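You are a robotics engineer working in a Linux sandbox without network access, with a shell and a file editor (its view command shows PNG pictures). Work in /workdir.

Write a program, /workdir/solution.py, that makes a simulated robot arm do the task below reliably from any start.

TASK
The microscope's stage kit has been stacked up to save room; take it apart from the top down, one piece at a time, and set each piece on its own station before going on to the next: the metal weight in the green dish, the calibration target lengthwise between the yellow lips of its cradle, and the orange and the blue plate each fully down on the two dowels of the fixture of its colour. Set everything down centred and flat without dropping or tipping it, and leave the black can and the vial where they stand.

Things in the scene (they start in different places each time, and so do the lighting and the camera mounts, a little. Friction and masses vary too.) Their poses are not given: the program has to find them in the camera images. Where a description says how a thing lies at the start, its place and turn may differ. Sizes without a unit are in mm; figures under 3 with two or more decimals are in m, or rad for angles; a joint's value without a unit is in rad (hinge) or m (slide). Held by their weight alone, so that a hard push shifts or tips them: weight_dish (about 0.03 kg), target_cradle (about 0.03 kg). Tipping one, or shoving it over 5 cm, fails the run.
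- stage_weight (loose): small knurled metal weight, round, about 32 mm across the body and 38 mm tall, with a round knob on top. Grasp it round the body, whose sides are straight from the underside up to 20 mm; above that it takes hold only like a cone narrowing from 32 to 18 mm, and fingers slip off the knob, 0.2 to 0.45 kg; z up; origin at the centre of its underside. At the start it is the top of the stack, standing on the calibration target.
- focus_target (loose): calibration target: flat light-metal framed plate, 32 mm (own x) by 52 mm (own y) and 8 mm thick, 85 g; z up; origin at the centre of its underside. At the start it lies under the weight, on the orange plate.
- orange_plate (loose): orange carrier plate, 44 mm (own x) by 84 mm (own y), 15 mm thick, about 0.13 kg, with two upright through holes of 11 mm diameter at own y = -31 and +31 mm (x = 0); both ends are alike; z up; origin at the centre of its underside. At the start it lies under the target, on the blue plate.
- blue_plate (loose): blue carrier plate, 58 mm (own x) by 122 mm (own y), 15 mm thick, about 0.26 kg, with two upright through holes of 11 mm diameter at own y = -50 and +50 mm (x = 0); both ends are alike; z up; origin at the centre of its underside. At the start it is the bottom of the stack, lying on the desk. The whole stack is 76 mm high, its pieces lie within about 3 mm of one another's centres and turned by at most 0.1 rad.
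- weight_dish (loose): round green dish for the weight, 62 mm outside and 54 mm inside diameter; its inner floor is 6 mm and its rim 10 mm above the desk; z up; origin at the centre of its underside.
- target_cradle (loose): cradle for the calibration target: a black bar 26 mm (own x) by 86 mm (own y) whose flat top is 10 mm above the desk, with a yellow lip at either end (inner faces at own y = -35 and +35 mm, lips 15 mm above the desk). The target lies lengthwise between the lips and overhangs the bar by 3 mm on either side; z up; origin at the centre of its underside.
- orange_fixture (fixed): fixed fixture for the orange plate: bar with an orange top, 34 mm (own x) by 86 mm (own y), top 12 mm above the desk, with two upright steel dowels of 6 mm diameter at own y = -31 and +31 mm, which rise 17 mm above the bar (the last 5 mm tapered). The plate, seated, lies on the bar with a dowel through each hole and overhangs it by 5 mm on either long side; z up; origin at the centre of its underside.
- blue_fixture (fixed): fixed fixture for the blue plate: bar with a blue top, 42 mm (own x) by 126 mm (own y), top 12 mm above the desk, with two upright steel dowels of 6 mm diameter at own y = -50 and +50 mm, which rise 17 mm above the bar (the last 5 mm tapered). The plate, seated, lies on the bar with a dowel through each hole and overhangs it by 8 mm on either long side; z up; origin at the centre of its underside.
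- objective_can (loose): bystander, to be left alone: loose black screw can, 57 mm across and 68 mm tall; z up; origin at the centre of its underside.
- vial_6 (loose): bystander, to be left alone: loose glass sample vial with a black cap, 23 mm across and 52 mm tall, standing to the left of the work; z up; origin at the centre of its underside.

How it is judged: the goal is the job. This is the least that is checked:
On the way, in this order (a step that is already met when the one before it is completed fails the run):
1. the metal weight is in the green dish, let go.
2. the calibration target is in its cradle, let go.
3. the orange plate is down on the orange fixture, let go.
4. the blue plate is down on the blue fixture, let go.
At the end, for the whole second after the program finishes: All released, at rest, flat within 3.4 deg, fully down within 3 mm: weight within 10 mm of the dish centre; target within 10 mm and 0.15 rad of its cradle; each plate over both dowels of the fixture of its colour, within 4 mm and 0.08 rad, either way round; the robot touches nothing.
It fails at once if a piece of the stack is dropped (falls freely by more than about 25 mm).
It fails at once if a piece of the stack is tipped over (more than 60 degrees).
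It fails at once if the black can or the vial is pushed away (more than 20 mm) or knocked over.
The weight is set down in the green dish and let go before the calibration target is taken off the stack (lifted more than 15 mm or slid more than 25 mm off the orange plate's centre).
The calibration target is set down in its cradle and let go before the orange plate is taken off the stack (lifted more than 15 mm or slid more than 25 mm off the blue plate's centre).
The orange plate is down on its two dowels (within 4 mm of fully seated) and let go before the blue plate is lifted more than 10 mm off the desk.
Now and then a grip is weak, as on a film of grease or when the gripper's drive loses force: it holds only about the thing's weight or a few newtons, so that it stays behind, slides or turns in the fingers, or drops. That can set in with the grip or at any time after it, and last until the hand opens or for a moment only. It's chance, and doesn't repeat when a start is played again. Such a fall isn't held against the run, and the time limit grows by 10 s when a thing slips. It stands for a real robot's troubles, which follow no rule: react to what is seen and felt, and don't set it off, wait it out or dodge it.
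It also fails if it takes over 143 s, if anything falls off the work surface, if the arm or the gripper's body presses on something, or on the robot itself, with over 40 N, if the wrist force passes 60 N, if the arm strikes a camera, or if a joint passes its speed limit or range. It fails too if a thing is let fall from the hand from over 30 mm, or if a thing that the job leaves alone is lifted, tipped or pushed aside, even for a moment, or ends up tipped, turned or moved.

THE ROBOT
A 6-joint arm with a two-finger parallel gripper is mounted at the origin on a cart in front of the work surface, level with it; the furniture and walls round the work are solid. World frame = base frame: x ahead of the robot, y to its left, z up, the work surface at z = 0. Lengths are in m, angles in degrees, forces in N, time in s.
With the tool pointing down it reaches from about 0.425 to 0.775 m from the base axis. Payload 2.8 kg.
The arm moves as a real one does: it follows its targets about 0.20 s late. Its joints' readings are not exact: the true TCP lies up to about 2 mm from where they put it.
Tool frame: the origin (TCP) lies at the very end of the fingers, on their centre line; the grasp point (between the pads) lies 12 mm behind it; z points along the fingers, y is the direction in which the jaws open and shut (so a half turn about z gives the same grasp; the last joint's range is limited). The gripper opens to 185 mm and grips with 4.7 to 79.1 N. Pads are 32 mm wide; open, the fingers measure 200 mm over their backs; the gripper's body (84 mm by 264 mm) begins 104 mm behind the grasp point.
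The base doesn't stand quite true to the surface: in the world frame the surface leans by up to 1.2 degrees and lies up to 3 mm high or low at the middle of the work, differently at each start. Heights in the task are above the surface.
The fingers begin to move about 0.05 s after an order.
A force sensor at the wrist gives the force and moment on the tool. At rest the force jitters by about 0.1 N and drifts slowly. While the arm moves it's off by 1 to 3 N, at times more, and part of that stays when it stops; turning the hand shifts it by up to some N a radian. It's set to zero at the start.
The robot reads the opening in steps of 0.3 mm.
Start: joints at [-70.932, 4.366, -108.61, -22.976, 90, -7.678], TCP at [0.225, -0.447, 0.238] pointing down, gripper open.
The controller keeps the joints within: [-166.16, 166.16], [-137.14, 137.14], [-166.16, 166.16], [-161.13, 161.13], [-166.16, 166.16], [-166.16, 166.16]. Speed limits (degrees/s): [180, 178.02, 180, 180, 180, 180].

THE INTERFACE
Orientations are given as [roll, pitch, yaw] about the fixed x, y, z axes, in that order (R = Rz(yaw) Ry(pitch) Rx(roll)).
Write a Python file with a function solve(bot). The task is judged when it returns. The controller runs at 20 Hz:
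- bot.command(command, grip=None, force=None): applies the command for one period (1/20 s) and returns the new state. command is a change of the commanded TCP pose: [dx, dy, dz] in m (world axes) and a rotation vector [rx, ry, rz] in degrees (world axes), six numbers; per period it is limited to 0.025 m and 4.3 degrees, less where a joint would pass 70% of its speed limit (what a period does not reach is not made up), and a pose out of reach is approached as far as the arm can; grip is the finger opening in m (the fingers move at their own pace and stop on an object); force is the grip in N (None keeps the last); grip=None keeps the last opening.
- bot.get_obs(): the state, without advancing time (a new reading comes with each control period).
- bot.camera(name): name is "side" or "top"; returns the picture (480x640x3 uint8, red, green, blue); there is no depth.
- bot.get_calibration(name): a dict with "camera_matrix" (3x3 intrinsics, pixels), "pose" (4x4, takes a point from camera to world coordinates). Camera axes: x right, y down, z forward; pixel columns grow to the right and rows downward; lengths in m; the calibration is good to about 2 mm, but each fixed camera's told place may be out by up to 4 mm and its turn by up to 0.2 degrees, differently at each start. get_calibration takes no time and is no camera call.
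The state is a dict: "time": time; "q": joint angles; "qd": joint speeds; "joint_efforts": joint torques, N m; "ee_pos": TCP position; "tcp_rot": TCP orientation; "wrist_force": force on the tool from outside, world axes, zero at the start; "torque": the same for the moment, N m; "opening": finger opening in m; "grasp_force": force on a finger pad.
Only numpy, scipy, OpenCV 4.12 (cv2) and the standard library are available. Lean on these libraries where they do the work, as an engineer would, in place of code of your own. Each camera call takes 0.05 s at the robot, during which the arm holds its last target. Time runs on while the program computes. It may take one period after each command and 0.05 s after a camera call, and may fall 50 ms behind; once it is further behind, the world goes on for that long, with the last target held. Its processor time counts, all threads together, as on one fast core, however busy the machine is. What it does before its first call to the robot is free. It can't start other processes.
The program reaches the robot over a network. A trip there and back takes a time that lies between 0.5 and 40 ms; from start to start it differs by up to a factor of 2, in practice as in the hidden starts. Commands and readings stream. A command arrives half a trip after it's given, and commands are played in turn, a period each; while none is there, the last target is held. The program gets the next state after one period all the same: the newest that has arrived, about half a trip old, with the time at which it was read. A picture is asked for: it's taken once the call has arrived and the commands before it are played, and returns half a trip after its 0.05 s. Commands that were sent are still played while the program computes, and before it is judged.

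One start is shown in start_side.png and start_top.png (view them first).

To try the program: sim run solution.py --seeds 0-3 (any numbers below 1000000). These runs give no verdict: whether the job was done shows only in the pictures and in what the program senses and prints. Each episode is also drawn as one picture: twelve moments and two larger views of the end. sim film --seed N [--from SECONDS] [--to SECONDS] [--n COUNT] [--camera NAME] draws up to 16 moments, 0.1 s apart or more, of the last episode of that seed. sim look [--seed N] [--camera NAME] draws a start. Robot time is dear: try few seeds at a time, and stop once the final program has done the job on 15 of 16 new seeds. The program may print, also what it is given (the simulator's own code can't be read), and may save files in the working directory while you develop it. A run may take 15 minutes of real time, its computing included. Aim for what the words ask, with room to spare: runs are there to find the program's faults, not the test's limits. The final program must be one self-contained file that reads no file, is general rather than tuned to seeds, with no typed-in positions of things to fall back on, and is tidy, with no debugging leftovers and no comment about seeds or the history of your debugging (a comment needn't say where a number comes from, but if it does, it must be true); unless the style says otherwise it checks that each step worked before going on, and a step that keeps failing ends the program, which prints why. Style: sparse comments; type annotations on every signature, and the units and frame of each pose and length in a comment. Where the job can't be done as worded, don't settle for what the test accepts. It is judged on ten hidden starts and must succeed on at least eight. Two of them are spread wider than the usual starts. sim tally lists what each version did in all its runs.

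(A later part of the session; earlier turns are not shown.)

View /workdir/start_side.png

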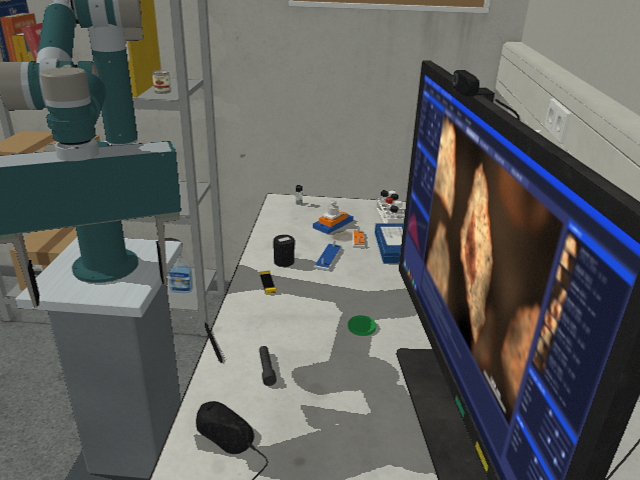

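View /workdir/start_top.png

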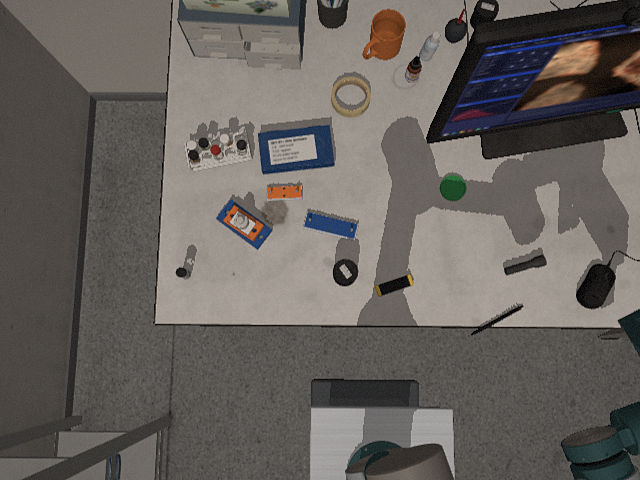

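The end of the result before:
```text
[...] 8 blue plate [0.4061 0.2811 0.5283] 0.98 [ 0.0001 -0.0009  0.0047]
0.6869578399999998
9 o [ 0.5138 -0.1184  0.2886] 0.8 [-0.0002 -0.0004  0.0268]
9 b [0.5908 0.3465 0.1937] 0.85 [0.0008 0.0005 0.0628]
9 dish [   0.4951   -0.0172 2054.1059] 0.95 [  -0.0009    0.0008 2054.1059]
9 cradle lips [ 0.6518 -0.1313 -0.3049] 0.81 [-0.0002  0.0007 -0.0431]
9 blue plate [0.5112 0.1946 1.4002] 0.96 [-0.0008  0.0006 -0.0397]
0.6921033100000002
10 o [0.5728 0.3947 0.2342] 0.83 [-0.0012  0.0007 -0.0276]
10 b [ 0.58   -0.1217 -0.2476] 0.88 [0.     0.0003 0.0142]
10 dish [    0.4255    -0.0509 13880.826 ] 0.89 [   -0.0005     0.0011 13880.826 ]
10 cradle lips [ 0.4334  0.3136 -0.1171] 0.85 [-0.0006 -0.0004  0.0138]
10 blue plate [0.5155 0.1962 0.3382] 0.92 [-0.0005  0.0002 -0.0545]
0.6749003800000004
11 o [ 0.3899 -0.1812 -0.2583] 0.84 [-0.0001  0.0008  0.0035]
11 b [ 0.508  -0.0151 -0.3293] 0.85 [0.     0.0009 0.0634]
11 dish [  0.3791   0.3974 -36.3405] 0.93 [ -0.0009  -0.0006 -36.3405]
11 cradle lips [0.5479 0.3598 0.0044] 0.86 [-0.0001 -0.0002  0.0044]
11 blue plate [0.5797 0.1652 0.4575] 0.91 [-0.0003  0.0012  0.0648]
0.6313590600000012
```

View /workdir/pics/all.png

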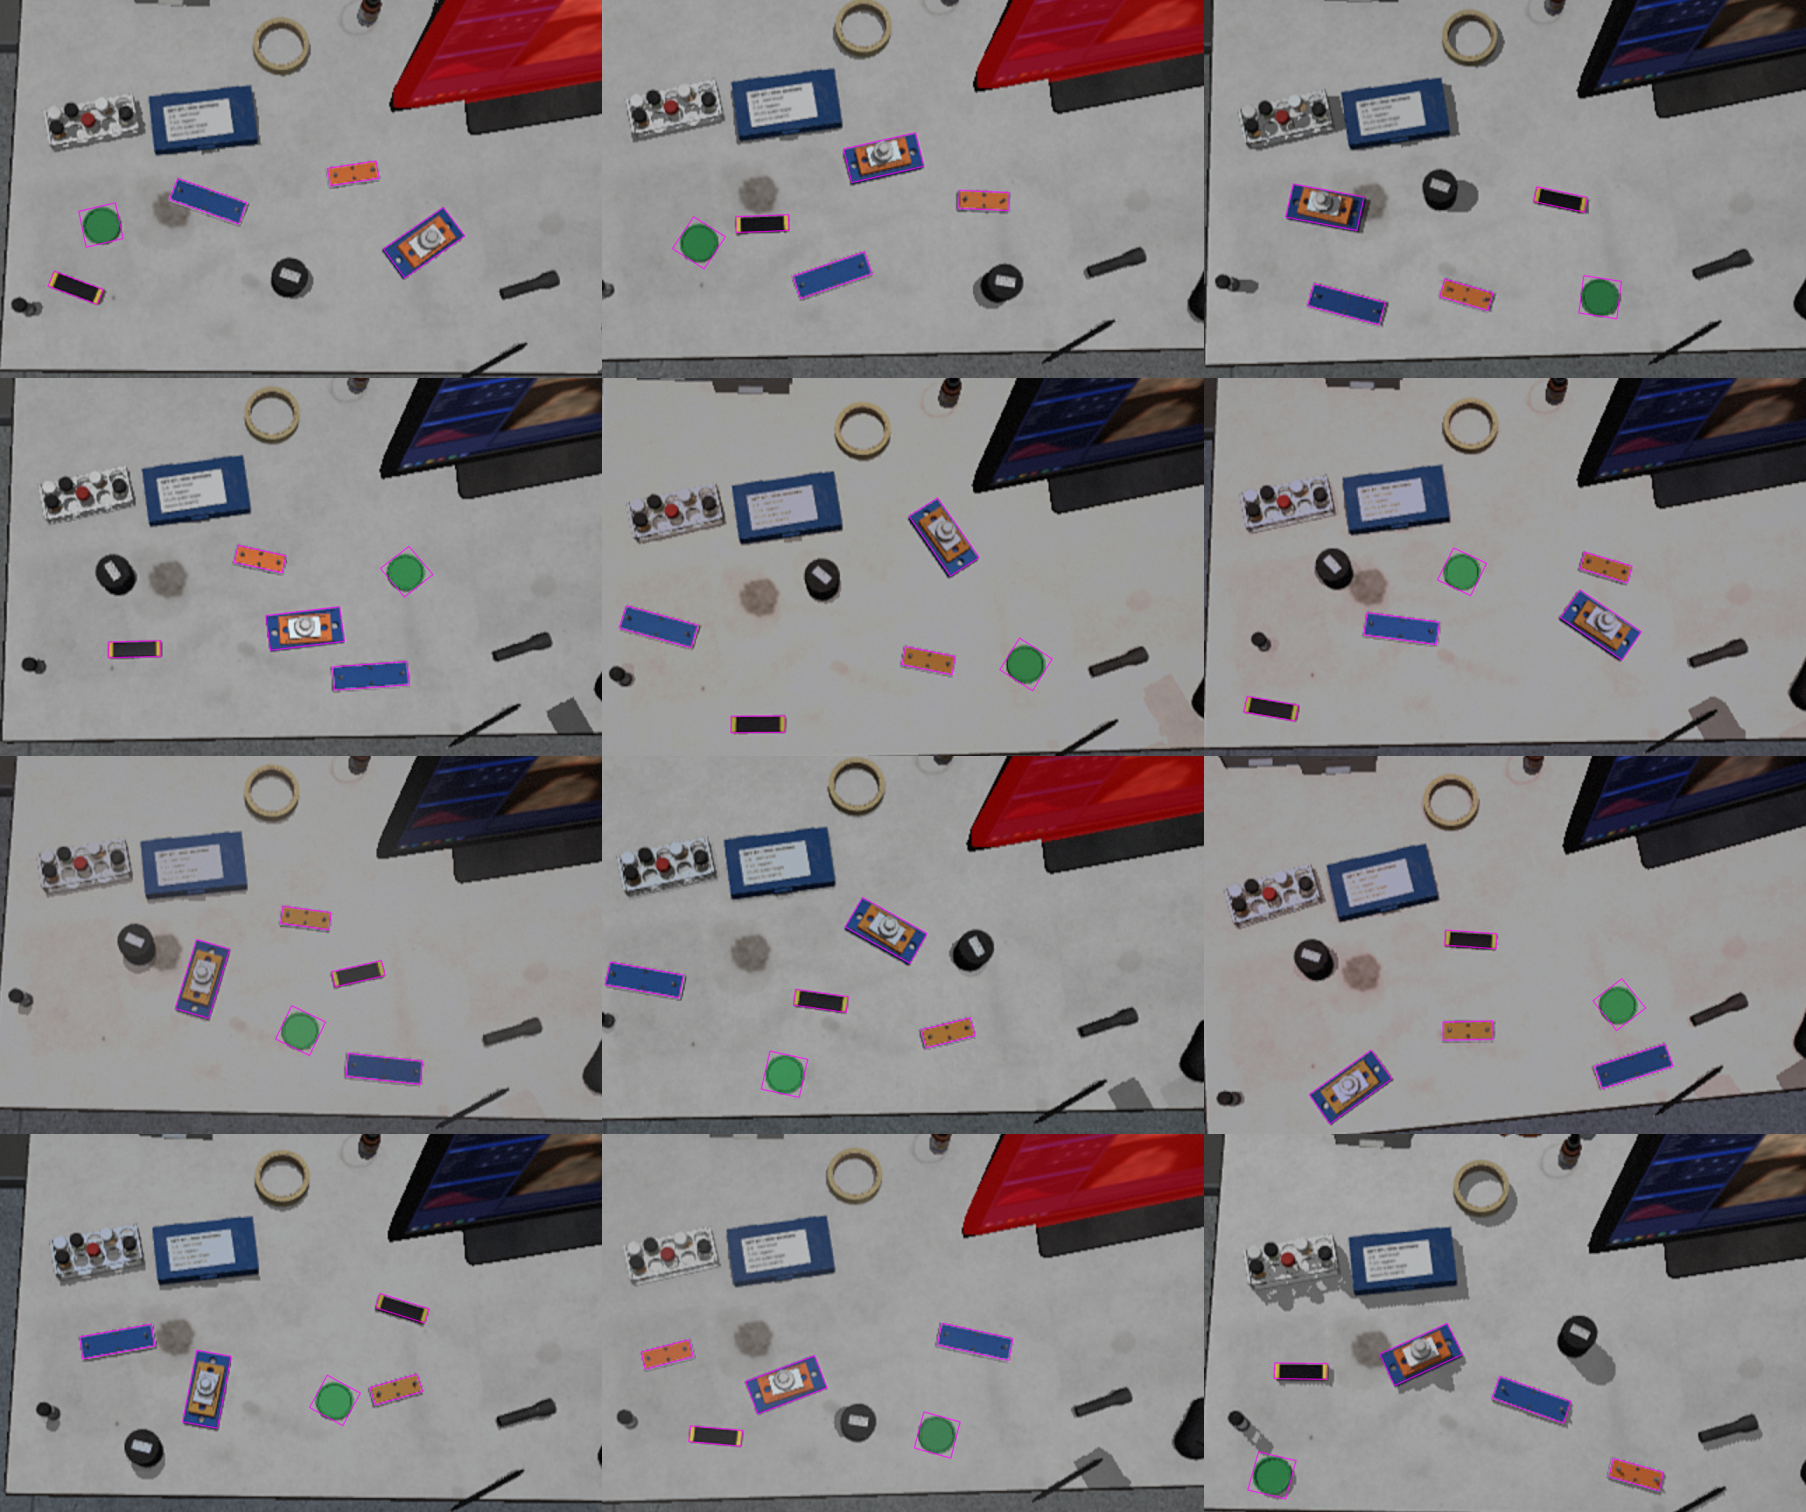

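```bash
cd /workdir; cat part1.py > exp.py; cat >> exp.py <<'E'
import pickle,time
def solve(bot):
    G=Geometry(bot.get_calibration('top'));fr=[bot.camera('top') for _ in range(3)];P=Picture(fr,G)
    BT=Shape('b',.038,.122,0)
    bf=P.refine(P.blue,BT,P.search(P.blue,BT,.012)[0],.012,.012)
    st=ndimage.binary_fill_holes(ndimage.binary_closing(np.maximum(P.blue,P.orange)>.4,iterations=5)).astype('f4')
    sp=P.refine(st,BLUE,P.search(st,BLUE,.01)[0],0,.015)
    L=[];S={'o':bot.get_obs(),'tag':''};pics={'start':fr}
    def cmd(d=np.zeros(6),g=None,f=None):
        o=S['o']=bot.command(list(d),g,f);L.append((S['tag'],np.array(d),o));return o
    def wait(n,g=None,f=None):
        for _ in range(n):cmd(g=g,f=f)
    def go(p,yaw,v=.45,g=None):
        o=S['o'];R=Rotation.from_euler('xyz',[np.pi,0,yaw])*Rotation.from_euler('xyz',o['tcp_rot'],degrees=True).inv()
        d=np.r_[np.array(p)-o['ee_pos'],R.as_rotvec(degrees=True)]
        n=int(max(np.linalg.norm(d[:3])/v,np.linalg.norm(d[3:])/70)*20)+1
        w=np.convolve(np.ones(n)/n,np.ones(6)/6)
        for k in w:cmd(d*k,g)
        wait(8)
    def touch(v,thr=4):
        wait(2);f0=S['o']['wrist_force'][2]
        for i in range(100):
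            o=cmd([0,0,-v/20,0,0,0])
            if o['wrist_force'][2]-f0>thr:break
        z=o['ee_pos'][2];cmd([0,0,v*.25,0,0,0]);wait(8);return z
    home=S['o']['ee_pos'].copy();hy=np.radians(S['o']['tcp_rot'][2])
    dw=bf[:2]+turn(bf[2])@[0,-.05]
    S['tag']='travel';go([.5,-.1,.15],-.4,g=.036);go([*dw,.1],bf[2]);go([*dw,.04],bf[2])
    S['tag']='touch';z=touch(.012)
    S['tag']='up';go([*dw,z+.003],bf[2])
    S['tag']='squeeze';wait(20,0,8);wait(8,.036)
    S['tag']='turn';go([*dw,z+.003],bf[2]-np.pi/2)
    S['tag']='squeeze';wait(20,0,8);wait(8,.036)
    S['tag']='turn';go([*(dw+turn(bf[2])@[.004,0]),z+.003],bf[2]-np.pi/2)
    S['tag']='squeeze';wait(20,0,8);wait(8,.036)
    S['tag']='travel';go([*dw,.11],bf[2]-np.pi/2);go([*sp[:2],.11],sp[2],g=0);go([*sp[:2],.095],sp[2])
    S['tag']='touch';z=touch(.02)
    S['tag']='up';go([*sp[:2],z+.005],sp[2]);wait(10,.06);go([*sp[:2],z-.030],sp[2])
    S['tag']='grip';wait(16,0,40)
    S['tag']='carry';go([*sp[:2],z-.01],sp[2],.1);q=np.array([.52,-.02]);go([*q,z-.01],sp[2],.2);go([*q,z-.05],sp[2],.1)
    S['tag']='touch';touch(.012,5);wait(10,.06);S['tag']='travel';go([*q,.1],sp[2]);go([*sp[:2],.1],sp[2],g=.07);go([*sp[:2],z-.038-.0055],sp[2])
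    S['tag']='grip';wait(16,0,40)
    S['tag']='carry';go([*sp[:2],z-.01],sp[2],.1);q=np.array([.6,.17]);go([*q,z-.01],.5,.2);go([*q,z-.055],.5,.1)
    S['tag']='touch';touch(.012,4);wait(10,.07);S['tag']='travel';go([*q,.12],.5);go([.5,-.1,.15],-.4);go(home,hy)
    pics['end']=[bot.camera('top') for _ in range(3)];pics['side']=bot.camera('side')
    pickle.dump((L,pics,bot.get_calibration('top')),open('data/exp.pkl','wb'))
E
sim run exp.py --seeds 1; cat > l.py <<'E'
import pickle,numpy as np
np.set_printoptions(precision=1,suppress=True,linewidth=200)
L,p,c=pickle.load(open('data/exp.pkl','rb'))
c=L[0][2]['ee_pos'].copy()
for i,(t,d,o) in enumerate(L):
    c=c+d[:3]
    if t in('touch','squeeze','grip') and i%2==0 or i%6==0 or (t=='touch' and o['wrist_force'][2]>3): print(t,'%.2f'%o['time'],o['ee_pos']*1e3,(c-o['ee_pos'])*1e3,'F',o['wrist_force'],'%.1f %.1f'%(o['opening']*1e3,o['grasp_force']))
E
python3 l.py
```

```text
seed 1: ran (43.96 s, 0.29 s of it while the program computed)
  peaks (forces smoothed over 0.04 s; joint_speed as a share of its limit): {'wrist_N': 39.51, 'joint_speed': 0.39}
seed 1 drawn, picture: /workdir/pics/film_13_1.png
1 run
travel 0.53 [ 225.  -446.4  238.1] [ 2.2  2.7 -0.7] F [-0.1  0.2  0. ] 184.7 0.0
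travel 0.83 [ 241.5 -428.2  234.3] [ 42.4  56.1 -15.1] F [-1.9 -1.4  0.4] 139.5 0.0
travel 1.13 [ 310.5 -343.9  213. ] [ 52.   70.7 -18.9] F [-0.6  0.7 -0.5] 83.0 0.0
travel 1.43 [ 389.3 -246.2  190.7] [ 51.8  71.9 -21.8] F [ 3.1  2.3 -1.3] 37.1 0.0
travel 1.73 [ 462.  -147.9  162.5] [ 35.9  45.1 -11.8] F [ 1.9  3.2 -0.8] 35.9 0.0
travel 2.03 [ 495.9 -103.3  151.2] [ 4.1  3.2 -1.2] F [ 1.8  3.  -0.2] 35.9 0.0
travel 2.33 [ 499.8 -100.3  150.9] [-2.  15.9 -5.1] F [ 1.1  1.5 -0.2] 35.9 0.0
travel 2.63 [496.8 -58.8 140.7] [-11.1  60.5 -18.3] F [1.8 2.  0.7] 35.9 0.0
travel 2.93 [484.9  30.  116.8] [-10.2  49.9 -15.7] F [0.8 4.5 0.8] 35.9 0.0
travel 3.23 [475.6  82.8 101.6] [-2.   4.9 -2.6] F [ 1.3  5.6 -0.8] 35.9 0.0
travel 3.53 [474.3  87.   99.9] [ -1.1   0.7 -11. ] F [0.8 4.7 0.2] 35.9 0.0
travel 3.83 [474.5  87.3  70.3] [ -3.1   0.2 -31.5] F [ 1.1  4.8 -0.1] 35.9 0.0
travel 4.13 [471.1  87.2  40.3] [ 0.3  0.4 -1.5] F [ 1.2  4.7 -0.4] 35.9 0.0
touch 4.33 [472.2  87.3  40.3] [-0.7  0.2 -1.5] F [1.  4.7 0.1] 35.9 0.0
touch 4.43 [472.   87.5  39.9] [-0.5  0.1 -2.3] F [1.  4.7 0.1] 35.9 0.0
touch 4.53 [471.9  87.6  39.3] [-0.5 -0.  -2.9] F [1.1 4.7 0.1] 35.9 0.0
touch 4.63 [471.7  87.6  38.2] [-0.3 -0.  -3. ] F [1.4 4.7 0.1] 35.9 0.0
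touch 4.73 [471.6  87.6  36.9] [-0.1 -0.  -2.9] F [1.1 4.7 0.2] 35.9 0.0
touch 4.83 [471.5  87.4  35.6] [-0.   0.1 -2.8] F [1.1 4.8 0.2] 35.9 0.0
touch 4.93 [471.5  87.4  34.4] [-0.   0.1 -2.8] F [1.  4.7 0.1] 35.9 0.0
touch 5.03 [471.5  87.5  33.2] [-0.   0.1 -2.8] F [1.  4.6 0.2] 35.9 0.0
touch 5.13 [471.5  87.5  32. ] [-0.1  0.1 -2.8] F [1.3 4.8 0.2] 35.9 0.0
touch 5.23 [471.5  87.5  30.8] [-0.   0.1 -2.8] F [1.1 5.1 0.1] 35.9 0.0
touch 5.33 [471.5  87.5  29.6] [-0.1  0.1 -2.8] F [0.9 4.8 0.1] 35.9 0.0
touch 5.43 [471.5  87.4  28.4] [-0.   0.1 -2.8] F [ 1.1  4.6 -0. ] 35.9 0.0
touch 5.53 [471.5  87.5  27.2] [-0.1  0.1 -2.8] F [1.2 4.7 0.3] 35.9 0.0
touch 5.63 [471.5  87.5  26. ] [-0.1  0.1 -2.8] F [1.2 4.9 0.1] 35.9 0.0
touch 5.73 [471.5  87.5  24.8] [-0.1  0.1 -2.8] F [0.9 4.9 0.2] 35.9 0.0
touch 5.83 [471.5  87.5  23.6] [-0.1  0.1 -2.8] F [1.1 4.6 0.1] 35.9 0.0
touch 5.93 [471.5  87.5  22.4] [-0.   0.1 -2.8] F [ 1.   4.7 -0. ] 35.9 0.0
touch 6.03 [471.5  87.4  21.2] [-0.1  0.1 -2.8] F [0.9 4.4 0.3] 35.9 0.0
touch 6.13 [471.5  87.5  20. ] [-0.   0.1 -2.8] F [1.2 4.9 0. ] 35.9 0.0
touch 6.23 [471.5  87.5  18.8] [-0.   0.1 -2.8] F [0.9 4.9 0. ] 35.9 0.0
touch 6.33 [471.5  87.5  17.6] [-0.1  0.1 -2.8] F [ 0.8  4.9 -0.1] 35.9 0.0
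touch 6.43 [471.5  87.5  16.4] [-0.1  0.1 -2.8] F [1.2 5.  0.2] 35.9 0.0
touch 6.53 [471.5  87.5  15.2] [-0.   0.1 -2.8] F [1.1 4.7 0. ] 35.9 0.0
touch 6.63 [471.5  87.5  14. ] [-0.   0.1 -2.8] F [1.2 4.7 0.1] 35.9 0.0
touch 6.68 [471.5  87.4  13.4] [-0.1  0.1 -2.8] F [-1.7  4.1  6.7] 35.9 3.8
touch 6.73 [471.6  87.5  13.3] [-0.2  0.1  0.3] F [-20.7   1.   36.1] 35.9 17.8
touch 6.78 [471.7  87.5  13.3] [-0.2  0.1  0.3] F [-19.9   1.1  36.6] 35.9 18.1
touch 6.83 [471.7  87.5  13.3] [-0.2  0.1  0.3] F [-17.6   1.4  34.8] 35.9 17.2
touch 6.88 [471.6  87.5  13.3] [-0.2  0.1  0.3] F [-17.6   1.6  34.9] 35.9 17.2
touch 6.93 [471.6  87.5  13.3] [-0.2  0.1  0.3] F [-17.6   1.6  34.8] 35.9 17.2
touch 6.98 [471.7  87.5  13.3] [-0.2  0.1  0.3] F [-16.8   1.7  32.2] 35.9 15.9
touch 7.03 [471.7  87.5  13.3] [-0.2  0.1  0.3] F [-15.1   2.1  27.4] 35.9 13.5
touch 7.08 [471.6  87.5  13.3] [-0.2  0.1  0.2] F [-15.1   2.1  27.4] 35.9 13.4
touch 7.13 [471.7  87.5  13.3] [-0.2  0.1  0.2] F [-15.1   2.2  27.3] 35.9 13.4
up 7.43 [471.   87.4  13.5] [ 1.2 -0.9  3.2] F [4.1 4.9 3.2] 35.9 1.4
up 7.73 [470.3  87.4  15.5] [ 1.8 -0.8  1.1] F [1.1 4.6 0.5] 35.9 0.0
squeeze 7.93 [471.6  87.   16.6] [ 0.6 -0.4  0.1] F [1.1 4.5 0.1] 34.0 0.0
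squeeze 8.03 [471.8  86.7  16.8] [ 0.3 -0.1 -0.1] F [1.1 4.7 0. ] 18.7 0.1
squeeze 8.13 [472.9  82.9  17.1] [-0.7  3.6 -0.4] F [ 12.   -9.  -13.7] 10.3 8.0
squeeze 8.23 [473.   82.4  17.1] [-0.9  4.2 -0.4] F [ 12.9  -8.3 -14.9] 9.0 8.0
squeeze 8.33 [473.1  82.2  17.1] [-1.   4.3 -0.4] F [ 13.   -8.4 -14.9] 8.7 8.0
squeeze 8.43 [473.1  82.2  17.1] [-0.9  4.3 -0.4] F [ 13.1  -8.2 -15. ] 8.7 8.0
squeeze 8.53 [473.1  82.2  17.1] [-1.   4.4 -0.4] F [ 13.   -8.4 -14.9] 8.7 8.0
squeeze 8.63 [473.1  82.2  17.1] [-1.   4.3 -0.4] F [ 12.9  -8.3 -14.9] 8.7 8.0
squeeze 8.73 [473.1  82.2  17.1] [-0.9  4.3 -0.4] F [ 13.1  -8.3 -15. ] 8.7 8.0
squeeze 8.83 [473.1  82.2  17.1] [-0.9  4.4 -0.4] F [ 12.9  -8.3 -14.8] 8.7 8.0
squeeze 8.93 [473.   82.9  17.1] [-0.8  3.6 -0.4] F [-0.6  3.6 -1.3] 10.9 0.6
squeeze 9.03 [472.9  84.3  17.1] [-0.8  2.2 -0.4] F [ 1.   4.5 -0.4] 26.2 0.0
squeeze 9.13 [472.9  84.3  17.1] [-0.8  2.2 -0.4] F [ 1.   4.4 -0.2] 34.6 0.0
squeeze 9.23 [472.9  85.   17.1] [-0.7  1.6 -0.5] F [1.1 4.8 0.1] 35.9 0.0
turn 9.53 [472.8  86.3  17.4] [-0.7  0.4 -0.8] F [ 0.8  4.6 -0.1] 35.9 0.0
turn 9.83 [472.7  86.7  17.4] [-0.8  0.4 -1. ] F [1.7 3.3 0.3] 35.9 0.0
turn 10.13 [472.7  87.   17.4] [-0.9  0.5 -1.1] F [1.8 2.1 0.2] 35.9 0.0
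turn 10.43 [472.8  87.3  17.5] [-1.1  0.4 -1.5] F [1.  1.  0.7] 35.9 0.0
turn 10.73 [473.5  87.8  18.1] [-1.9  0.2 -2.1] F [-0.1 -0.  -0.2] 35.9 0.0
turn 11.03 [473.8  88.   18.4] [-2.2  0.1 -2.5] F [-0.3 -0.3  0.3] 35.9 0.0
squeeze 11.23 [472.6  88.   17.7] [-1.   0.1 -1.7] F [-0.5 -0.3  0.1] 35.9 0.0
squeeze 11.33 [472.2  88.   17. ] [-0.5  0.1 -1. ] F [-0.4 -0.1 -0. ] 27.1 0.0
squeeze 11.43 [471.9  88.   16.7] [-0.3  0.  -0.7] F [-0.4 -0.3 -0.1] 9.7 0.0
squeeze 11.53 [472.6  88.3  16.9] [-1.  -0.2 -1. ] F [ 16.8   1.9 -11. ] 6.9 8.1
squeeze 11.63 [472.6  88.3  16.9] [-1.  -0.2 -0.9] F [ 15.7   2.1 -10.9] 6.9 8.0
squeeze 11.73 [472.7  88.3  17. ] [-1.1 -0.3 -1. ] F [ 15.8   2.1 -11.1] 6.9 8.0
squeeze 11.83 [472.6  88.3  16.9] [-1.  -0.3 -0.9] F [ 15.7   2.1 -11. ] 6.9 8.0
squeeze 11.93 [472.6  88.3  16.9] [-1.  -0.2 -0.9] F [ 15.8   2.  -11. ] 6.9 8.0
squeeze 12.03 [472.7  88.3  16.9] [-1.  -0.2 -1. ] F [ 15.9   2.  -10.9] 6.9 8.0
squeeze 12.13 [472.7  88.3  16.9] [-1.  -0.2 -1. ] F [ 15.7   2.  -11. ] 6.9 8.0
squeeze 12.23 [472.6  88.3  16.9] [-1.  -0.2 -1. ] F [ 15.7   2.  -11. ] 6.9 8.0
squeeze 12.33 [472.3  88.2  16.8] [-0.7 -0.2 -0.8] F [-0.7 -0.3 -0.2] 15.6 0.0
squeeze 12.43 [472.3  88.2  16.8] [-0.7 -0.2 -0.8] F [-0.5 -0.4  0. ] 31.5 0.0
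squeeze 12.53 [472.3  88.2  16.8] [-0.7 -0.2 -0.8] F [-0.5 -0.3  0.1] 35.6 0.0
turn 12.83 [471.2  88.2  15.9] [ 3.6 -0.6 -0.2] F [-0.1 -0.2  0.3] 35.9 0.0
turn 13.13 [474.3  87.7  15.7] [ 1.1 -0.2 -0. ] F [-0.3 -0.1  0.4] 35.9 0.0
squeeze 13.33 [475.   87.7  15.8] [ 0.4 -0.2 -0.2] F [-0.4 -0.1  0.1] 35.9 0.0
squeeze 13.43 [475.2  87.6  15.9] [ 0.2 -0.1 -0.2] F [-0.4 -0.1  0.1] 27.1 0.0
squeeze 13.53 [475.3  87.7  15.9] [ 0.1 -0.1 -0.3] F [-0.4 -0.2  0.2] 9.7 0.0
squeeze 13.63 [474.6  87.3  15.5] [0.8 0.2 0.2] F [-17.6  -1.9  15.4] 6.9 8.2
squeeze 13.73 [474.7  87.3  15.5] [0.8 0.2 0.1] F [-16.3  -1.3  15. ] 6.9 8.0
squeeze 13.83 [474.6  87.3  15.5] [0.8 0.2 0.2] F [-16.7  -1.5  15.1] 6.9 8.1
squeeze 13.93 [474.6  87.3  15.5] [0.8 0.2 0.2] F [-16.7  -1.3  15.1] 6.9 8.1
squeeze 14.03 [474.6  87.3  15.5] [0.8 0.2 0.2] F [-16.6  -1.2  14.9] 6.9 8.1
squeeze 14.13 [474.7  87.3  15.5] [0.8 0.2 0.1] F [-16.7  -1.3  15. ] 6.9 8.1
squeeze 14.23 [474.6  87.3  15.5] [0.8 0.2 0.2] F [-16.6  -1.4  15. ] 6.9 8.1
squeeze 14.33 [474.7  87.3  15.5] [0.8 0.2 0.2] F [-16.6  -1.6  15. ] 6.9 8.1
squeeze 14.43 [474.9  87.3  15.6] [0.5 0.2 0. ] F [-0.2 -0.2 -0. ] 15.9 0.0
squeeze 14.53 [474.9  87.3  15.6] [0.5 0.2 0.1] F [-0.5 -0.1 -0.1] 31.8 0.0
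squeeze 14.63 [474.9  87.3  15.6] [0.5 0.2 0.1] F [-0.3 -0.3 -0.2] 35.6 0.0
travel 14.93 [472.8  87.2  19.5] [ 1.3 -0.1 43.4] F [-0.7 -0.4 -2. ] 35.9 0.0
travel 15.23 [474.9  87.3  84.8] [-2.  -0.7 25.2] F [-0.7 -0.1  1.1] 35.9 0.0
travel 15.53 [472.7  87.4 107.9] [ 0.1 -0.8  2.2] F [-0.5 -0.1 -0.1] 35.9 0.0
travel 15.83 [475.5  86.  110.8] [14.9 -3.4 -0.6] F [-0.8 -0.3 -0. ] 9.7 0.0
travel 16.13 [504.5  79.4 112.9] [27.9 -6.6 -2.3] F [-1.   0.  -0.5] 0.6 0.0
travel 16.43 [545.7  69.7 113.4] [28.7 -6.7 -2.3] F [1.1 1.6 0.1] 0.6 0.0
travel 16.73 [587.6  59.9 114. ] [28.7 -6.7 -2.4] F [ 1.6  3.3 -0.1] 0.6 0.0
travel 17.03 [628.7  50.3 114.6] [18.  -4.2 -2.7] F [2.1 3.7 0.1] 0.6 0.0
travel 17.33 [647.1  45.9 114.5] [ 0.8 -0.  -2.6] F [ 1.3  4.  -0.4] 0.6 0.0
travel 17.63 [647.6  45.8 112.1] [ 0.1  0.4 -9.4] F [1.  4.3 0.5] 0.6 0.0
travel 17.93 [648.4  45.8  98.3] [-0.9  0.8 -4.9] F [ 1.3  4.9 -0.6] 0.6 0.0
touch 18.23 [648.   45.8  94.4] [-0.5  0.8 -0.9] F [1.3 4.3 0.2] 0.6 0.0
touch 18.33 [647.9  45.5  94.3] [-0.4  1.  -1.8] F [1.4 4.2 0. ] 0.6 0.0
touch 18.43 [648.   45.4  94.1] [-0.4  1.1 -3.6] F [1.2 4.2 0.3] 0.6 0.0
touch 18.53 [647.9  45.6  92.8] [-0.4  0.9 -4.3] F [1.1 4.3 0.6] 0.6 0.0
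touch 18.63 [647.7  46.   90.8] [-0.1  0.5 -4.3] F [1.4 4.4 0. ] 0.6 0.0
touch 18.73 [647.6  46.3  88.8] [-0.1  0.3 -4.3] F [1.2 3.9 0.1] 0.6 0.0
touch 18.83 [647.6  46.4  86.8] [-0.   0.2 -4.4] F [1.  4.5 0.3] 0.6 0.0
touch 18.93 [647.6  46.5  84.8] [-0.   0.1 -4.4] F [1.3 4.1 0.4] 0.6 0.0
touch 19.03 [647.6  46.5  82.9] [-0.1  0.1 -4.4] F [1.  4.2 0.2] 0.6 0.0
touch 19.13 [647.6  46.5  80.9] [-0.1  0.1 -4.4] F [1.2 4.  0. ] 0.6 0.0
touch 19.23 [647.6  46.5  78.9] [-0.1  0.1 -4.4] F [1.6 4.1 0. ] 0.6 0.0
touch 19.33 [647.6  46.5  76.9] [-0.1  0.1 -4.4] F [1.2 4.2 0.2] 0.6 0.0
touch 19.43 [647.6  46.5  74.9] [-0.   0.1 -4.4] F [1.3 4.3 0.1] 0.6 0.0
touch 19.48 [647.7  46.5  74. ] [-0.2  0.1 -4.6] F [-1.   3.9  7.1] 0.6 4.8
touch 19.53 [648.6  46.4  74. ] [-1.   0.2  0.5] F [-0.4  4.1  8.1] 0.6 3.8
touch 19.58 [649.1  46.4  73.9] [-1.5  0.2  0.5] F [-1.   4.3 11.3] 0.6 5.7
touch 19.63 [649.1  46.4  73.9] [-1.5  0.2  0.5] F [-1.5  4.4 10.9] 0.6 5.5
touch 19.68 [649.1  46.4  73.9] [-1.5  0.2  0.6] F [-1.5  4.4 10.8] 0.6 5.4
touch 19.73 [649.1  46.4  73.9] [-1.5  0.2  0.5] F [-1.4  4.4 11. ] 0.6 5.4
touch 19.78 [649.1  46.4  73.9] [-1.5  0.2  0.5] F [-1.5  4.3 11. ] 0.6 5.4
touch 19.83 [649.1  46.4  73.9] [-1.5  0.2  0.5] F [-1.4  4.4 10.8] 0.6 5.4
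touch 19.88 [649.1  46.4  73.9] [-1.5  0.2  0.5] F [-1.3  4.4 11. ] 0.6 5.4
touch 19.93 [649.1  46.4  73.9] [-1.5  0.2  0.6] F [-1.4  4.4 11.1] 0.6 5.4
up 20.03 [649.1  46.4  73.9] [-2.1  0.2  2.3] F [-1.2  4.4 11.7] 0.6 5.8
up 20.33 [645.7  46.5  74.9] [0.1 0.2 4.7] F [ 1.2  4.3 -0.4] 0.6 0.0
up 20.63 [645.   46.5  78.5] [0.9 0.1 1. ] F [1.3 4.1 0.1] 0.6 0.0
up 20.93 [644.9  46.4  79. ] [0.9 0.3 0.6] F [ 1.3  4.  -0.1] 36.2 0.0
up 21.23 [645.8  46.4  79.8] [ 0.5  0.3 -9.2] F [ 1.3  4.3 -0.1] 59.9 0.0
up 21.53 [649.2  46.7  62.5] [ -1.7   0.1 -18.7] F [0.6 4.6 0.4] 59.9 0.0
up 21.83 [647.7  46.7  45.1] [-0.2  0.1 -1.3] F [1.4 4.4 0.4] 59.9 0.0
grip 21.93 [648.   46.7  45.2] [-0.5  0.1 -1.4] F [1.2 4.4 0.1] 59.9 0.0
grip 22.03 [647.9  46.7  45. ] [-0.4  0.1 -1.1] F [ 1.2  4.4 -0. ] 51.2 0.0
grip 22.13 [647.8  46.6  44.7] [-0.3  0.1 -0.8] F [1.4 4.5 0. ] 33.7 0.1
grip 22.23 [647.8  46.7  44.7] [-0.3  0.1 -0.8] F [0.8 4.1 1.7] 30.3 40.0
grip 22.33 [647.8  46.7  44.7] [-0.3  0.1 -0.8] F [0.2 4.1 2.7] 30.3 40.0
grip 22.43 [647.9  46.7  44.7] [-0.4  0.1 -0.8] F [0.2 4.1 3.3] 30.3 40.0
grip 22.53 [647.9  46.7  44.6] [-0.4  0.1 -0.8] F [-0.2  4.3  4.1] 30.3 40.0
grip 22.63 [647.9  46.7  44.7] [-0.4  0.1 -0.8] F [-0.4  4.1  4.8] 30.3 40.0
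carry 22.73 [647.9  46.7  44.6] [-0.4  0.1  0. ] F [-0.3  4.1  5.3] 30.3 40.0
carry 23.03 [645.1  46.8  45.2] [ 1.9 -0.2 15.7] F [ 1.   4.5 -4.1] 30.3 40.0
carry 23.33 [646.4  46.8  61.4] [ 0.6 -0.2  1.9] F [ 1.   4.3 -1.9] 30.3 40.0
carry 23.63 [646.6  46.9  62.9] [-3.8 -2.6  0.4] F [ 1.   4.2 -3. ] 30.3 40.0
carry 23.93 [632.3  39.1  64.7] [-31.7 -17.1  -1. ] F [ 2.1  4.6 -2.9] 30.3 40.0
carry 24.23 [586.6  14.2  65.4] [-36.5 -18.9  -1. ] F [ 1.1  4.5 -2.6] 30.3 40.0
carry 24.53 [539.1 -10.8  65.7] [-18.5  -9.5  -1.1] F [ 0.7  4.  -3.3] 30.3 40.0
carry 24.83 [522.5 -19.5  65.5] [-1.9 -0.8 -0.8] F [ 1.1  4.3 -2.8] 30.3 40.0
carry 25.13 [521.3 -20.2  65.2] [-1.1 -0.1 -8.2] F [ 1.4  4.6 -2.8] 30.3 40.0
carry 25.43 [520.7 -20.4  49.8] [ -1.4  -0.1 -18.6] F [ 1.   4.2 -2.1] 30.3 40.0
carry 25.73 [518.8 -20.2  27.2] [ 0.2 -0.3 -3.7] F [ 1.4  3.9 -3.3] 30.3 40.0
carry 26.03 [519.3 -20.5  24.5] [-0.4  0.  -1. ] F [ 1.2  4.2 -2.5] 30.3 40.0
touch 26.13 [519.3 -20.5  24.3] [-0.3  0.1 -0.8] F [ 1.1  4.2 -2.8] 30.3 40.0
touch 26.23 [519.3 -20.5  24.2] [-0.3  0.1 -1.8] F [ 1.3  4.2 -2.7] 30.3 40.0
touch 26.33 [519.3 -20.6  23.7] [-0.3  0.1 -2.6] F [ 1.4  4.3 -2.5] 30.3 40.0
touch 26.43 [519.2 -20.6  22.7] [-0.2  0.1 -2.8] F [ 1.2  4.1 -2.8] 30.3 40.0
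touch 26.53 [519.1 -20.6  21.5] [-0.1  0.1 -2.8] F [ 1.   4.  -2.8] 30.3 40.0
touch 26.63 [519.1 -20.5  20.3] [-0.1  0.1 -2.8] F [ 1.1  4.3 -2.6] 30.3 40.0
touch 26.73 [519.  -20.6  19.1] [-0.   0.1 -2.8] F [ 1.   4.2 -2.4] 30.3 40.0
touch 26.83 [519.  -20.6  17.9] [-0.   0.1 -2.7] F [ 1.   4.4 -2.5] 30.3 40.0
touch 26.93 [519.  -20.6  16.7] [-0.   0.1 -2.8] F [ 1.1  4.4 -2.4] 30.3 40.0
touch 27.03 [519.1 -20.6  15.5] [-0.1  0.1 -2.8] F [ 1.1  4.6 -2.5] 30.3 40.0
touch 27.13 [519.  -20.6  14.3] [-0.   0.1 -2.8] F [ 1.3  4.1 -2.5] 30.3 40.0
touch 27.23 [519.1 -20.6  13.2] [-0.1  0.1 -2.8] F [ 1.3  4.3 -2.5] 30.3 40.0
touch 27.33 [519.1 -20.6  12. ] [-0.1  0.1 -2.8] F [ 1.3  4.2 -2.6] 30.3 40.0
touch 27.43 [519.  -20.6  10.7] [-0.   0.1 -2.8] F [ 1.1  4.4 -2.7] 30.3 40.0
touch 27.53 [519.1 -20.6   9.5] [-0.1  0.1 -2.8] F [ 1.2  4.3 -2.5] 30.3 40.0
touch 27.58 [519.2 -20.6   9.1] [-0.2  0.2 -2.9] F [-0.8  4.7  3. ] 30.3 40.0
touch 27.63 [519.8 -20.7   9. ] [-0.8  0.3  0.1] F [-0.8  4.7  7.2] 30.3 40.0
touch 27.68 [520.2 -20.7   9. ] [-1.2  0.3  0.1] F [-1.5  4.7 11.2] 30.3 40.0
touch 27.73 [520.2 -20.8   9. ] [-1.2  0.3  0.1] F [-1.5  4.7 10.3] 30.3 40.0
touch 27.78 [520.2 -20.8   9. ] [-1.2  0.3  0.1] F [-1.5  4.9 10.3] 30.3 40.0
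touch 27.83 [520.2 -20.8   9. ] [-1.2  0.3  0.1] F [-1.4  4.8 10.3] 30.3 40.0
touch 27.88 [520.2 -20.8   9. ] [-1.2  0.3  0.1] F [-1.2  4.9 10.4] 30.3 40.0
touch 27.93 [520.2 -20.8   9. ] [-1.2  0.3  0.1] F [-1.4  4.9 10.4] 30.3 40.0
touch 27.98 [520.2 -20.7   9. ] [-1.2  0.3  0.1] F [-1.4  4.7 10.4] 30.3 40.0
touch 28.03 [520.2 -20.8   9. ] [-1.2  0.3  0.1] F [-1.4  4.7 10.4] 30.3 40.0
touch 28.08 [520.2 -20.8   9. ] [-1.2  0.3  0.1] F [-1.4  4.9 10.4] 30.3 40.0
touch 28.13 [520.  -20.8   8.8] [-1.   0.3  0.3] F [ 1.2  4.6 -0.4] 32.4 0.0
touch 28.23 [519.4 -20.6   8.4] [-0.4  0.2  0.7] F [ 1.4  4.1 -0. ] 47.4 0.0
touch 28.33 [518.9 -20.6   8.2] [0.  0.1 1. ] F [ 1.5  4.  -0.1] 58.3 0.0
touch 28.43 [519.  -20.6   8.7] [-0.   0.1  0.4] F [ 1.2  4.1 -0. ] 59.9 0.0
touch 28.53 [519.1 -20.6   9.1] [-0.1  0.1 -0. ] F [1.3 4.2 0.3] 59.9 0.0
travel 28.73 [517.6 -20.3  11. ] [ 1.7  0.1 28.4] F [ 1.2  4.3 -0.9] 59.9 0.0
travel 29.03 [517.  -20.2  64. ] [ 2.8  0.4 36. ] F [2.2 3.7 1.2] 59.9 0.0
travel 29.33 [518.3 -20.5  97.4] [1.6 0.6 2.6] F [1.  4.  0.3] 59.9 0.0
travel 29.63 [522.  -19.9 100.6] [28.6 16.  -0.1] F [0.5 3.2 0.1] 69.0 0.0
travel 29.93 [584.8  10.4 103.8] [54.9 32.  -1.9] F [ 1.9  3.8 -0.2] 69.9 0.0
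travel 30.23 [643.9  42.  104.2] [ 5.   5.1 -2.2] F [1.9 4.8 0.3] 69.9 0.0
travel 30.53 [648.6  46.  103.2] [  0.2   1.3 -10.3] F [1.4 4.3 0.5] 69.9 0.0
travel 30.83 [652.1  47.   74.1] [ -3.9   1.2 -42.1] F [0.8 3.6 0.6] 69.9 0.0
travel 31.13 [648.8  47.6  32.5] [-0.6  0.6 -3.5] F [ 1.3  4.3 -0.7] 69.9 0.0
grip 31.33 [649.2  47.8  31.2] [-1.   0.4 -2.2] F [1.2 4.3 0.1] 69.9 0.0
grip 31.43 [649.   47.9  30.7] [-0.8  0.4 -1.7] F [1.3 4.2 0.7] 61.2 0.0
grip 31.53 [648.9  47.9  30.3] [-0.7  0.3 -1.3] F [0.8 4.3 2.4] 51.5 40.0
grip 31.63 [649.   47.8  30.4] [-0.8  0.4 -1.4] F [0.3 4.3 4.1] 51.5 40.0
grip 31.73 [649.   47.9  30.3] [-0.8  0.4 -1.4] F [-0.2  4.3  5.7] 51.5 40.0
grip 31.83 [649.   47.9  30.3] [-0.8  0.3 -1.3] F [-0.3  4.4  6.2] 51.5 40.0
grip 31.93 [649.   47.9  30.3] [-0.8  0.4 -1.3] F [-0.2  4.2  6.1] 51.5 40.0
grip 32.03 [649.   47.9  30.3] [-0.8  0.3 -1.3] F [-0.3  4.3  6.1] 51.5 40.0
carry 32.33 [649.   47.9  30.4] [-1.4 -0.1 10.7] F [2.2 4.3 2. ] 51.5 40.0
carry 32.63 [644.4  48.2  47. ] [ 2.2 -1.3 15. ] F [ 0.9  4.3 -1.2] 51.5 40.0
carry 32.93 [646.3  48.2  61.9] [ 0.3 -1.4  0.8] F [ 1.2  4.3 -0.4] 51.5 40.0
carry 33.23 [646.3  47.6  62.7] [-3.   7.9  0.2] F [ 1.1  4.4 -0.7] 51.5 40.0
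carry 33.53 [638.9  68.1  64.2] [-13.8  35.3  -0.6] F [ 0.1  4.2 -0.8] 51.5 40.0
carry 33.83 [619.2 120.5  64.3] [-13.2  33.7   0. ] F [ 1.5  4.6 -0.8] 51.5 40.0
carry 34.13 [603.4 161.7  64.8] [-2.9  7.  -0.3] F [ 0.3  5.7 -0.9] 51.5 40.0
carry 34.43 [600.8 168.   64.8] [-0.3  0.7 -0.3] F [ 0.7  5.  -0.7] 51.5 40.0
carry 34.73 [602.  168.9  64.9] [ -1.8   0.5 -16.4] F [0.7 4.9 0.3] 51.5 40.0
carry 35.03 [600.1 169.9  40.1] [ -0.3   0.6 -16.8] F [ 0.8  4.4 -0.9] 51.5 40.0
carry 35.33 [599.4 170.5  20.9] [ 0.3  0.2 -2.2] F [ 0.7  5.  -1.1] 51.5 40.0
touch 35.63 [600.  170.6  19.6] [-0.3  0.1 -0.9] F [ 0.7  5.  -0.7] 51.5 40.0
touch 35.73 [599.9 170.6  19.5] [-0.2  0.1 -1.3] F [ 0.6  5.1 -0.6] 51.5 40.0
touch 35.83 [599.9 170.6  19.2] [-0.2  0.1 -2.3] F [ 0.5  5.4 -0.5] 51.5 40.0
touch 35.93 [599.9 170.6  18.5] [-0.2  0.1 -2.8] F [ 0.7  5.1 -0.3] 51.5 40.0
touch 36.03 [599.8 170.6  17.3] [-0.1  0.1 -2.8] F [ 0.5  5.2 -0.6] 51.5 40.0
touch 36.13 [599.7 170.6  16.1] [-0.1  0.1 -2.8] F [ 0.6  5.2 -0.6] 51.5 40.0
touch 36.23 [599.7 170.6  14.9] [-0.   0.1 -2.7] F [ 0.7  5.1 -0.6] 51.5 40.0
touch 36.33 [599.7 170.6  13.7] [-0.1  0.1 -2.8] F [ 0.6  5.  -0.7] 51.5 40.0
touch 36.43 [599.7 170.6  12.5] [-0.   0.1 -2.8] F [ 0.7  4.9 -0.6] 51.5 40.0
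touch 36.53 [599.8 170.6  11.4] [-0.1  0.1 -2.8] F [ 0.6  5.3 -0.7] 51.5 40.0
touch 36.63 [599.8 170.6  10.2] [-0.1  0.1 -2.8] F [ 0.4  5.2 -0.6] 51.5 40.0
touch 36.73 [599.7 170.6   8.9] [-0.1  0.1 -2.8] F [ 0.6  5.2 -0.5] 51.5 40.0
touch 36.83 [599.7 170.6   7.8] [-0.1  0.1 -2.8] F [ 0.4  4.9 -0.7] 51.5 40.0
touch 36.93 [599.7 170.6   6.6] [-0.1  0.1 -2.8] F [ 0.6  5.3 -0.5] 51.5 40.0
touch 37.03 [599.7 170.6   5.3] [-0.   0.1 -2.8] F [ 0.6  5.  -0.5] 51.5 40.0
touch 37.13 [599.7 170.6   4.1] [-0.   0.1 -2.8] F [ 0.6  5.2 -0.7] 51.5 40.0
touch 37.23 [599.7 170.6   2.9] [-0.1  0.1 -2.8] F [ 0.5  5.1 -0.5] 51.5 40.0
touch 37.33 [599.7 170.6   1.8] [-0.   0.1 -2.8] F [ 0.6  5.3 -0.6] 51.5 40.0
touch 37.38 [599.8 170.6   1.2] [-0.1  0.1 -2.8] F [-1.4  4.5  4.5] 51.5 40.0
touch 37.43 [600.3 170.7   1.1] [-0.6 -0.   0.2] F [-0.6  5.4  7.2] 51.5 40.0
touch 37.48 [600.6 170.8   1.1] [-0.9 -0.1  0.2] F [-0.9  5.2  9.3] 51.5 40.0
touch 37.53 [600.6 170.8   1.1] [-0.9 -0.1  0.2] F [-1.1  5.2  8.7] 51.5 40.0
touch 37.58 [600.6 170.8   1.1] [-0.9 -0.1  0.2] F [-1.1  5.2  8.8] 51.5 40.0
touch 37.63 [600.6 170.8   1.1] [-0.9 -0.1  0.2] F [-1.1  5.2  8.7] 51.5 40.0
touch 37.68 [600.6 170.8   1.1] [-0.9 -0.1  0.2] F [-1.1  5.2  8.7] 51.5 40.0
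touch 37.73 [600.6 170.8   1.1] [-0.9 -0.1  0.3] F [-1.1  5.3  8.8] 51.5 40.0
touch 37.78 [600.6 170.8   1.1] [-0.9 -0.1  0.2] F [-1.   5.3  8.9] 51.5 40.0
touch 37.83 [600.6 170.8   1.1] [-0.9 -0.1  0.2] F [-1.2  5.2  8.8] 51.5 40.0
touch 37.88 [600.6 170.8   1.1] [-0.9 -0.1  0.2] F [-1.   5.2  8.8] 51.5 40.0
touch 37.93 [600.4 170.7   0.9] [-0.7  0.   0.5] F [-0.3  4.3 -1.3] 53.7 0.0
touch 38.03 [600.3 170.7   0.8] [-0.6  0.   0.5] F [0.9 5.1 0.7] 66.5 0.0
touch 38.13 [599.8 170.6   0.4] [-0.1  0.1  0.9] F [0.8 5.2 0.2] 69.6 0.0
touch 38.23 [599.5 170.5   0.2] [0.2 0.2 1.2] F [1.  5.2 0.1] 69.9 0.0
touch 38.33 [599.4 170.5   0.4] [0.3 0.2 0.9] F [0.8 5.1 0.3] 69.9 0.0
travel 38.63 [596.1 170.   12.8] [ 3.9  0.4 58.2] F [ 0.9  5.5 -2.1] 69.9 0.0
travel 38.93 [599.2 170.5  93.5] [ 1.1 -0.3 27.4] F [0.5 5.9 1.7] 69.9 0.0
travel 39.23 [598.7 170.4 118.2] [ 1.6 -0.2  2.8] F [0.6 5.4 0.1] 69.9 0.0
travel 39.53 [598.6 165.1 122.8] [-14.8 -40.    3.4] F [1.3 6.9 0.4] 69.9 0.0
travel 39.83 [572.3  90.4 131.4] [-28.  -73.4   7.4] F [0.5 5.4 0.4] 69.9 0.0
travel 40.13 [534.3 -16.2 144.2] [-26.1 -66.    6.2] F [ 0.9  3.6 -0.3] 69.9 0.0
travel 40.43 [508.2 -90.6 154.3] [-6.5 -9.6 -1.8] F [1.2 0.6 0.6] 69.9 0.0
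travel 40.73 [502.5 -99.1 153. ] [-3.1 -3.9  0.2] F [1.4 1.9 0.1] 69.9 0.0
travel 41.03 [ 485.2 -120.8  157.4] [-43.1 -53.9  13.3] F [3.4 4.2 0. ] 69.9 0.0
travel 41.33 [ 418.6 -207.2  179.1] [-55.9 -66.7  15.9] F [1.7 1.6 1.1] 69.9 0.0
travel 41.63 [ 338.  -303.1  199.5] [-54.6 -70.2  19.8] F [ 0.7  0.1 -1.7] 69.9 0.0
travel 41.93 [ 261.8 -399.4  226.2] [-35.8 -45.6  10.6] F [-0.5 -0.1  1.2] 69.9 0.0
travel 42.23 [ 225.9 -442.7  236.7] [-2.1 -5.   0.8] F [-0.4 -0.8  0.6] 69.9 0.0
```

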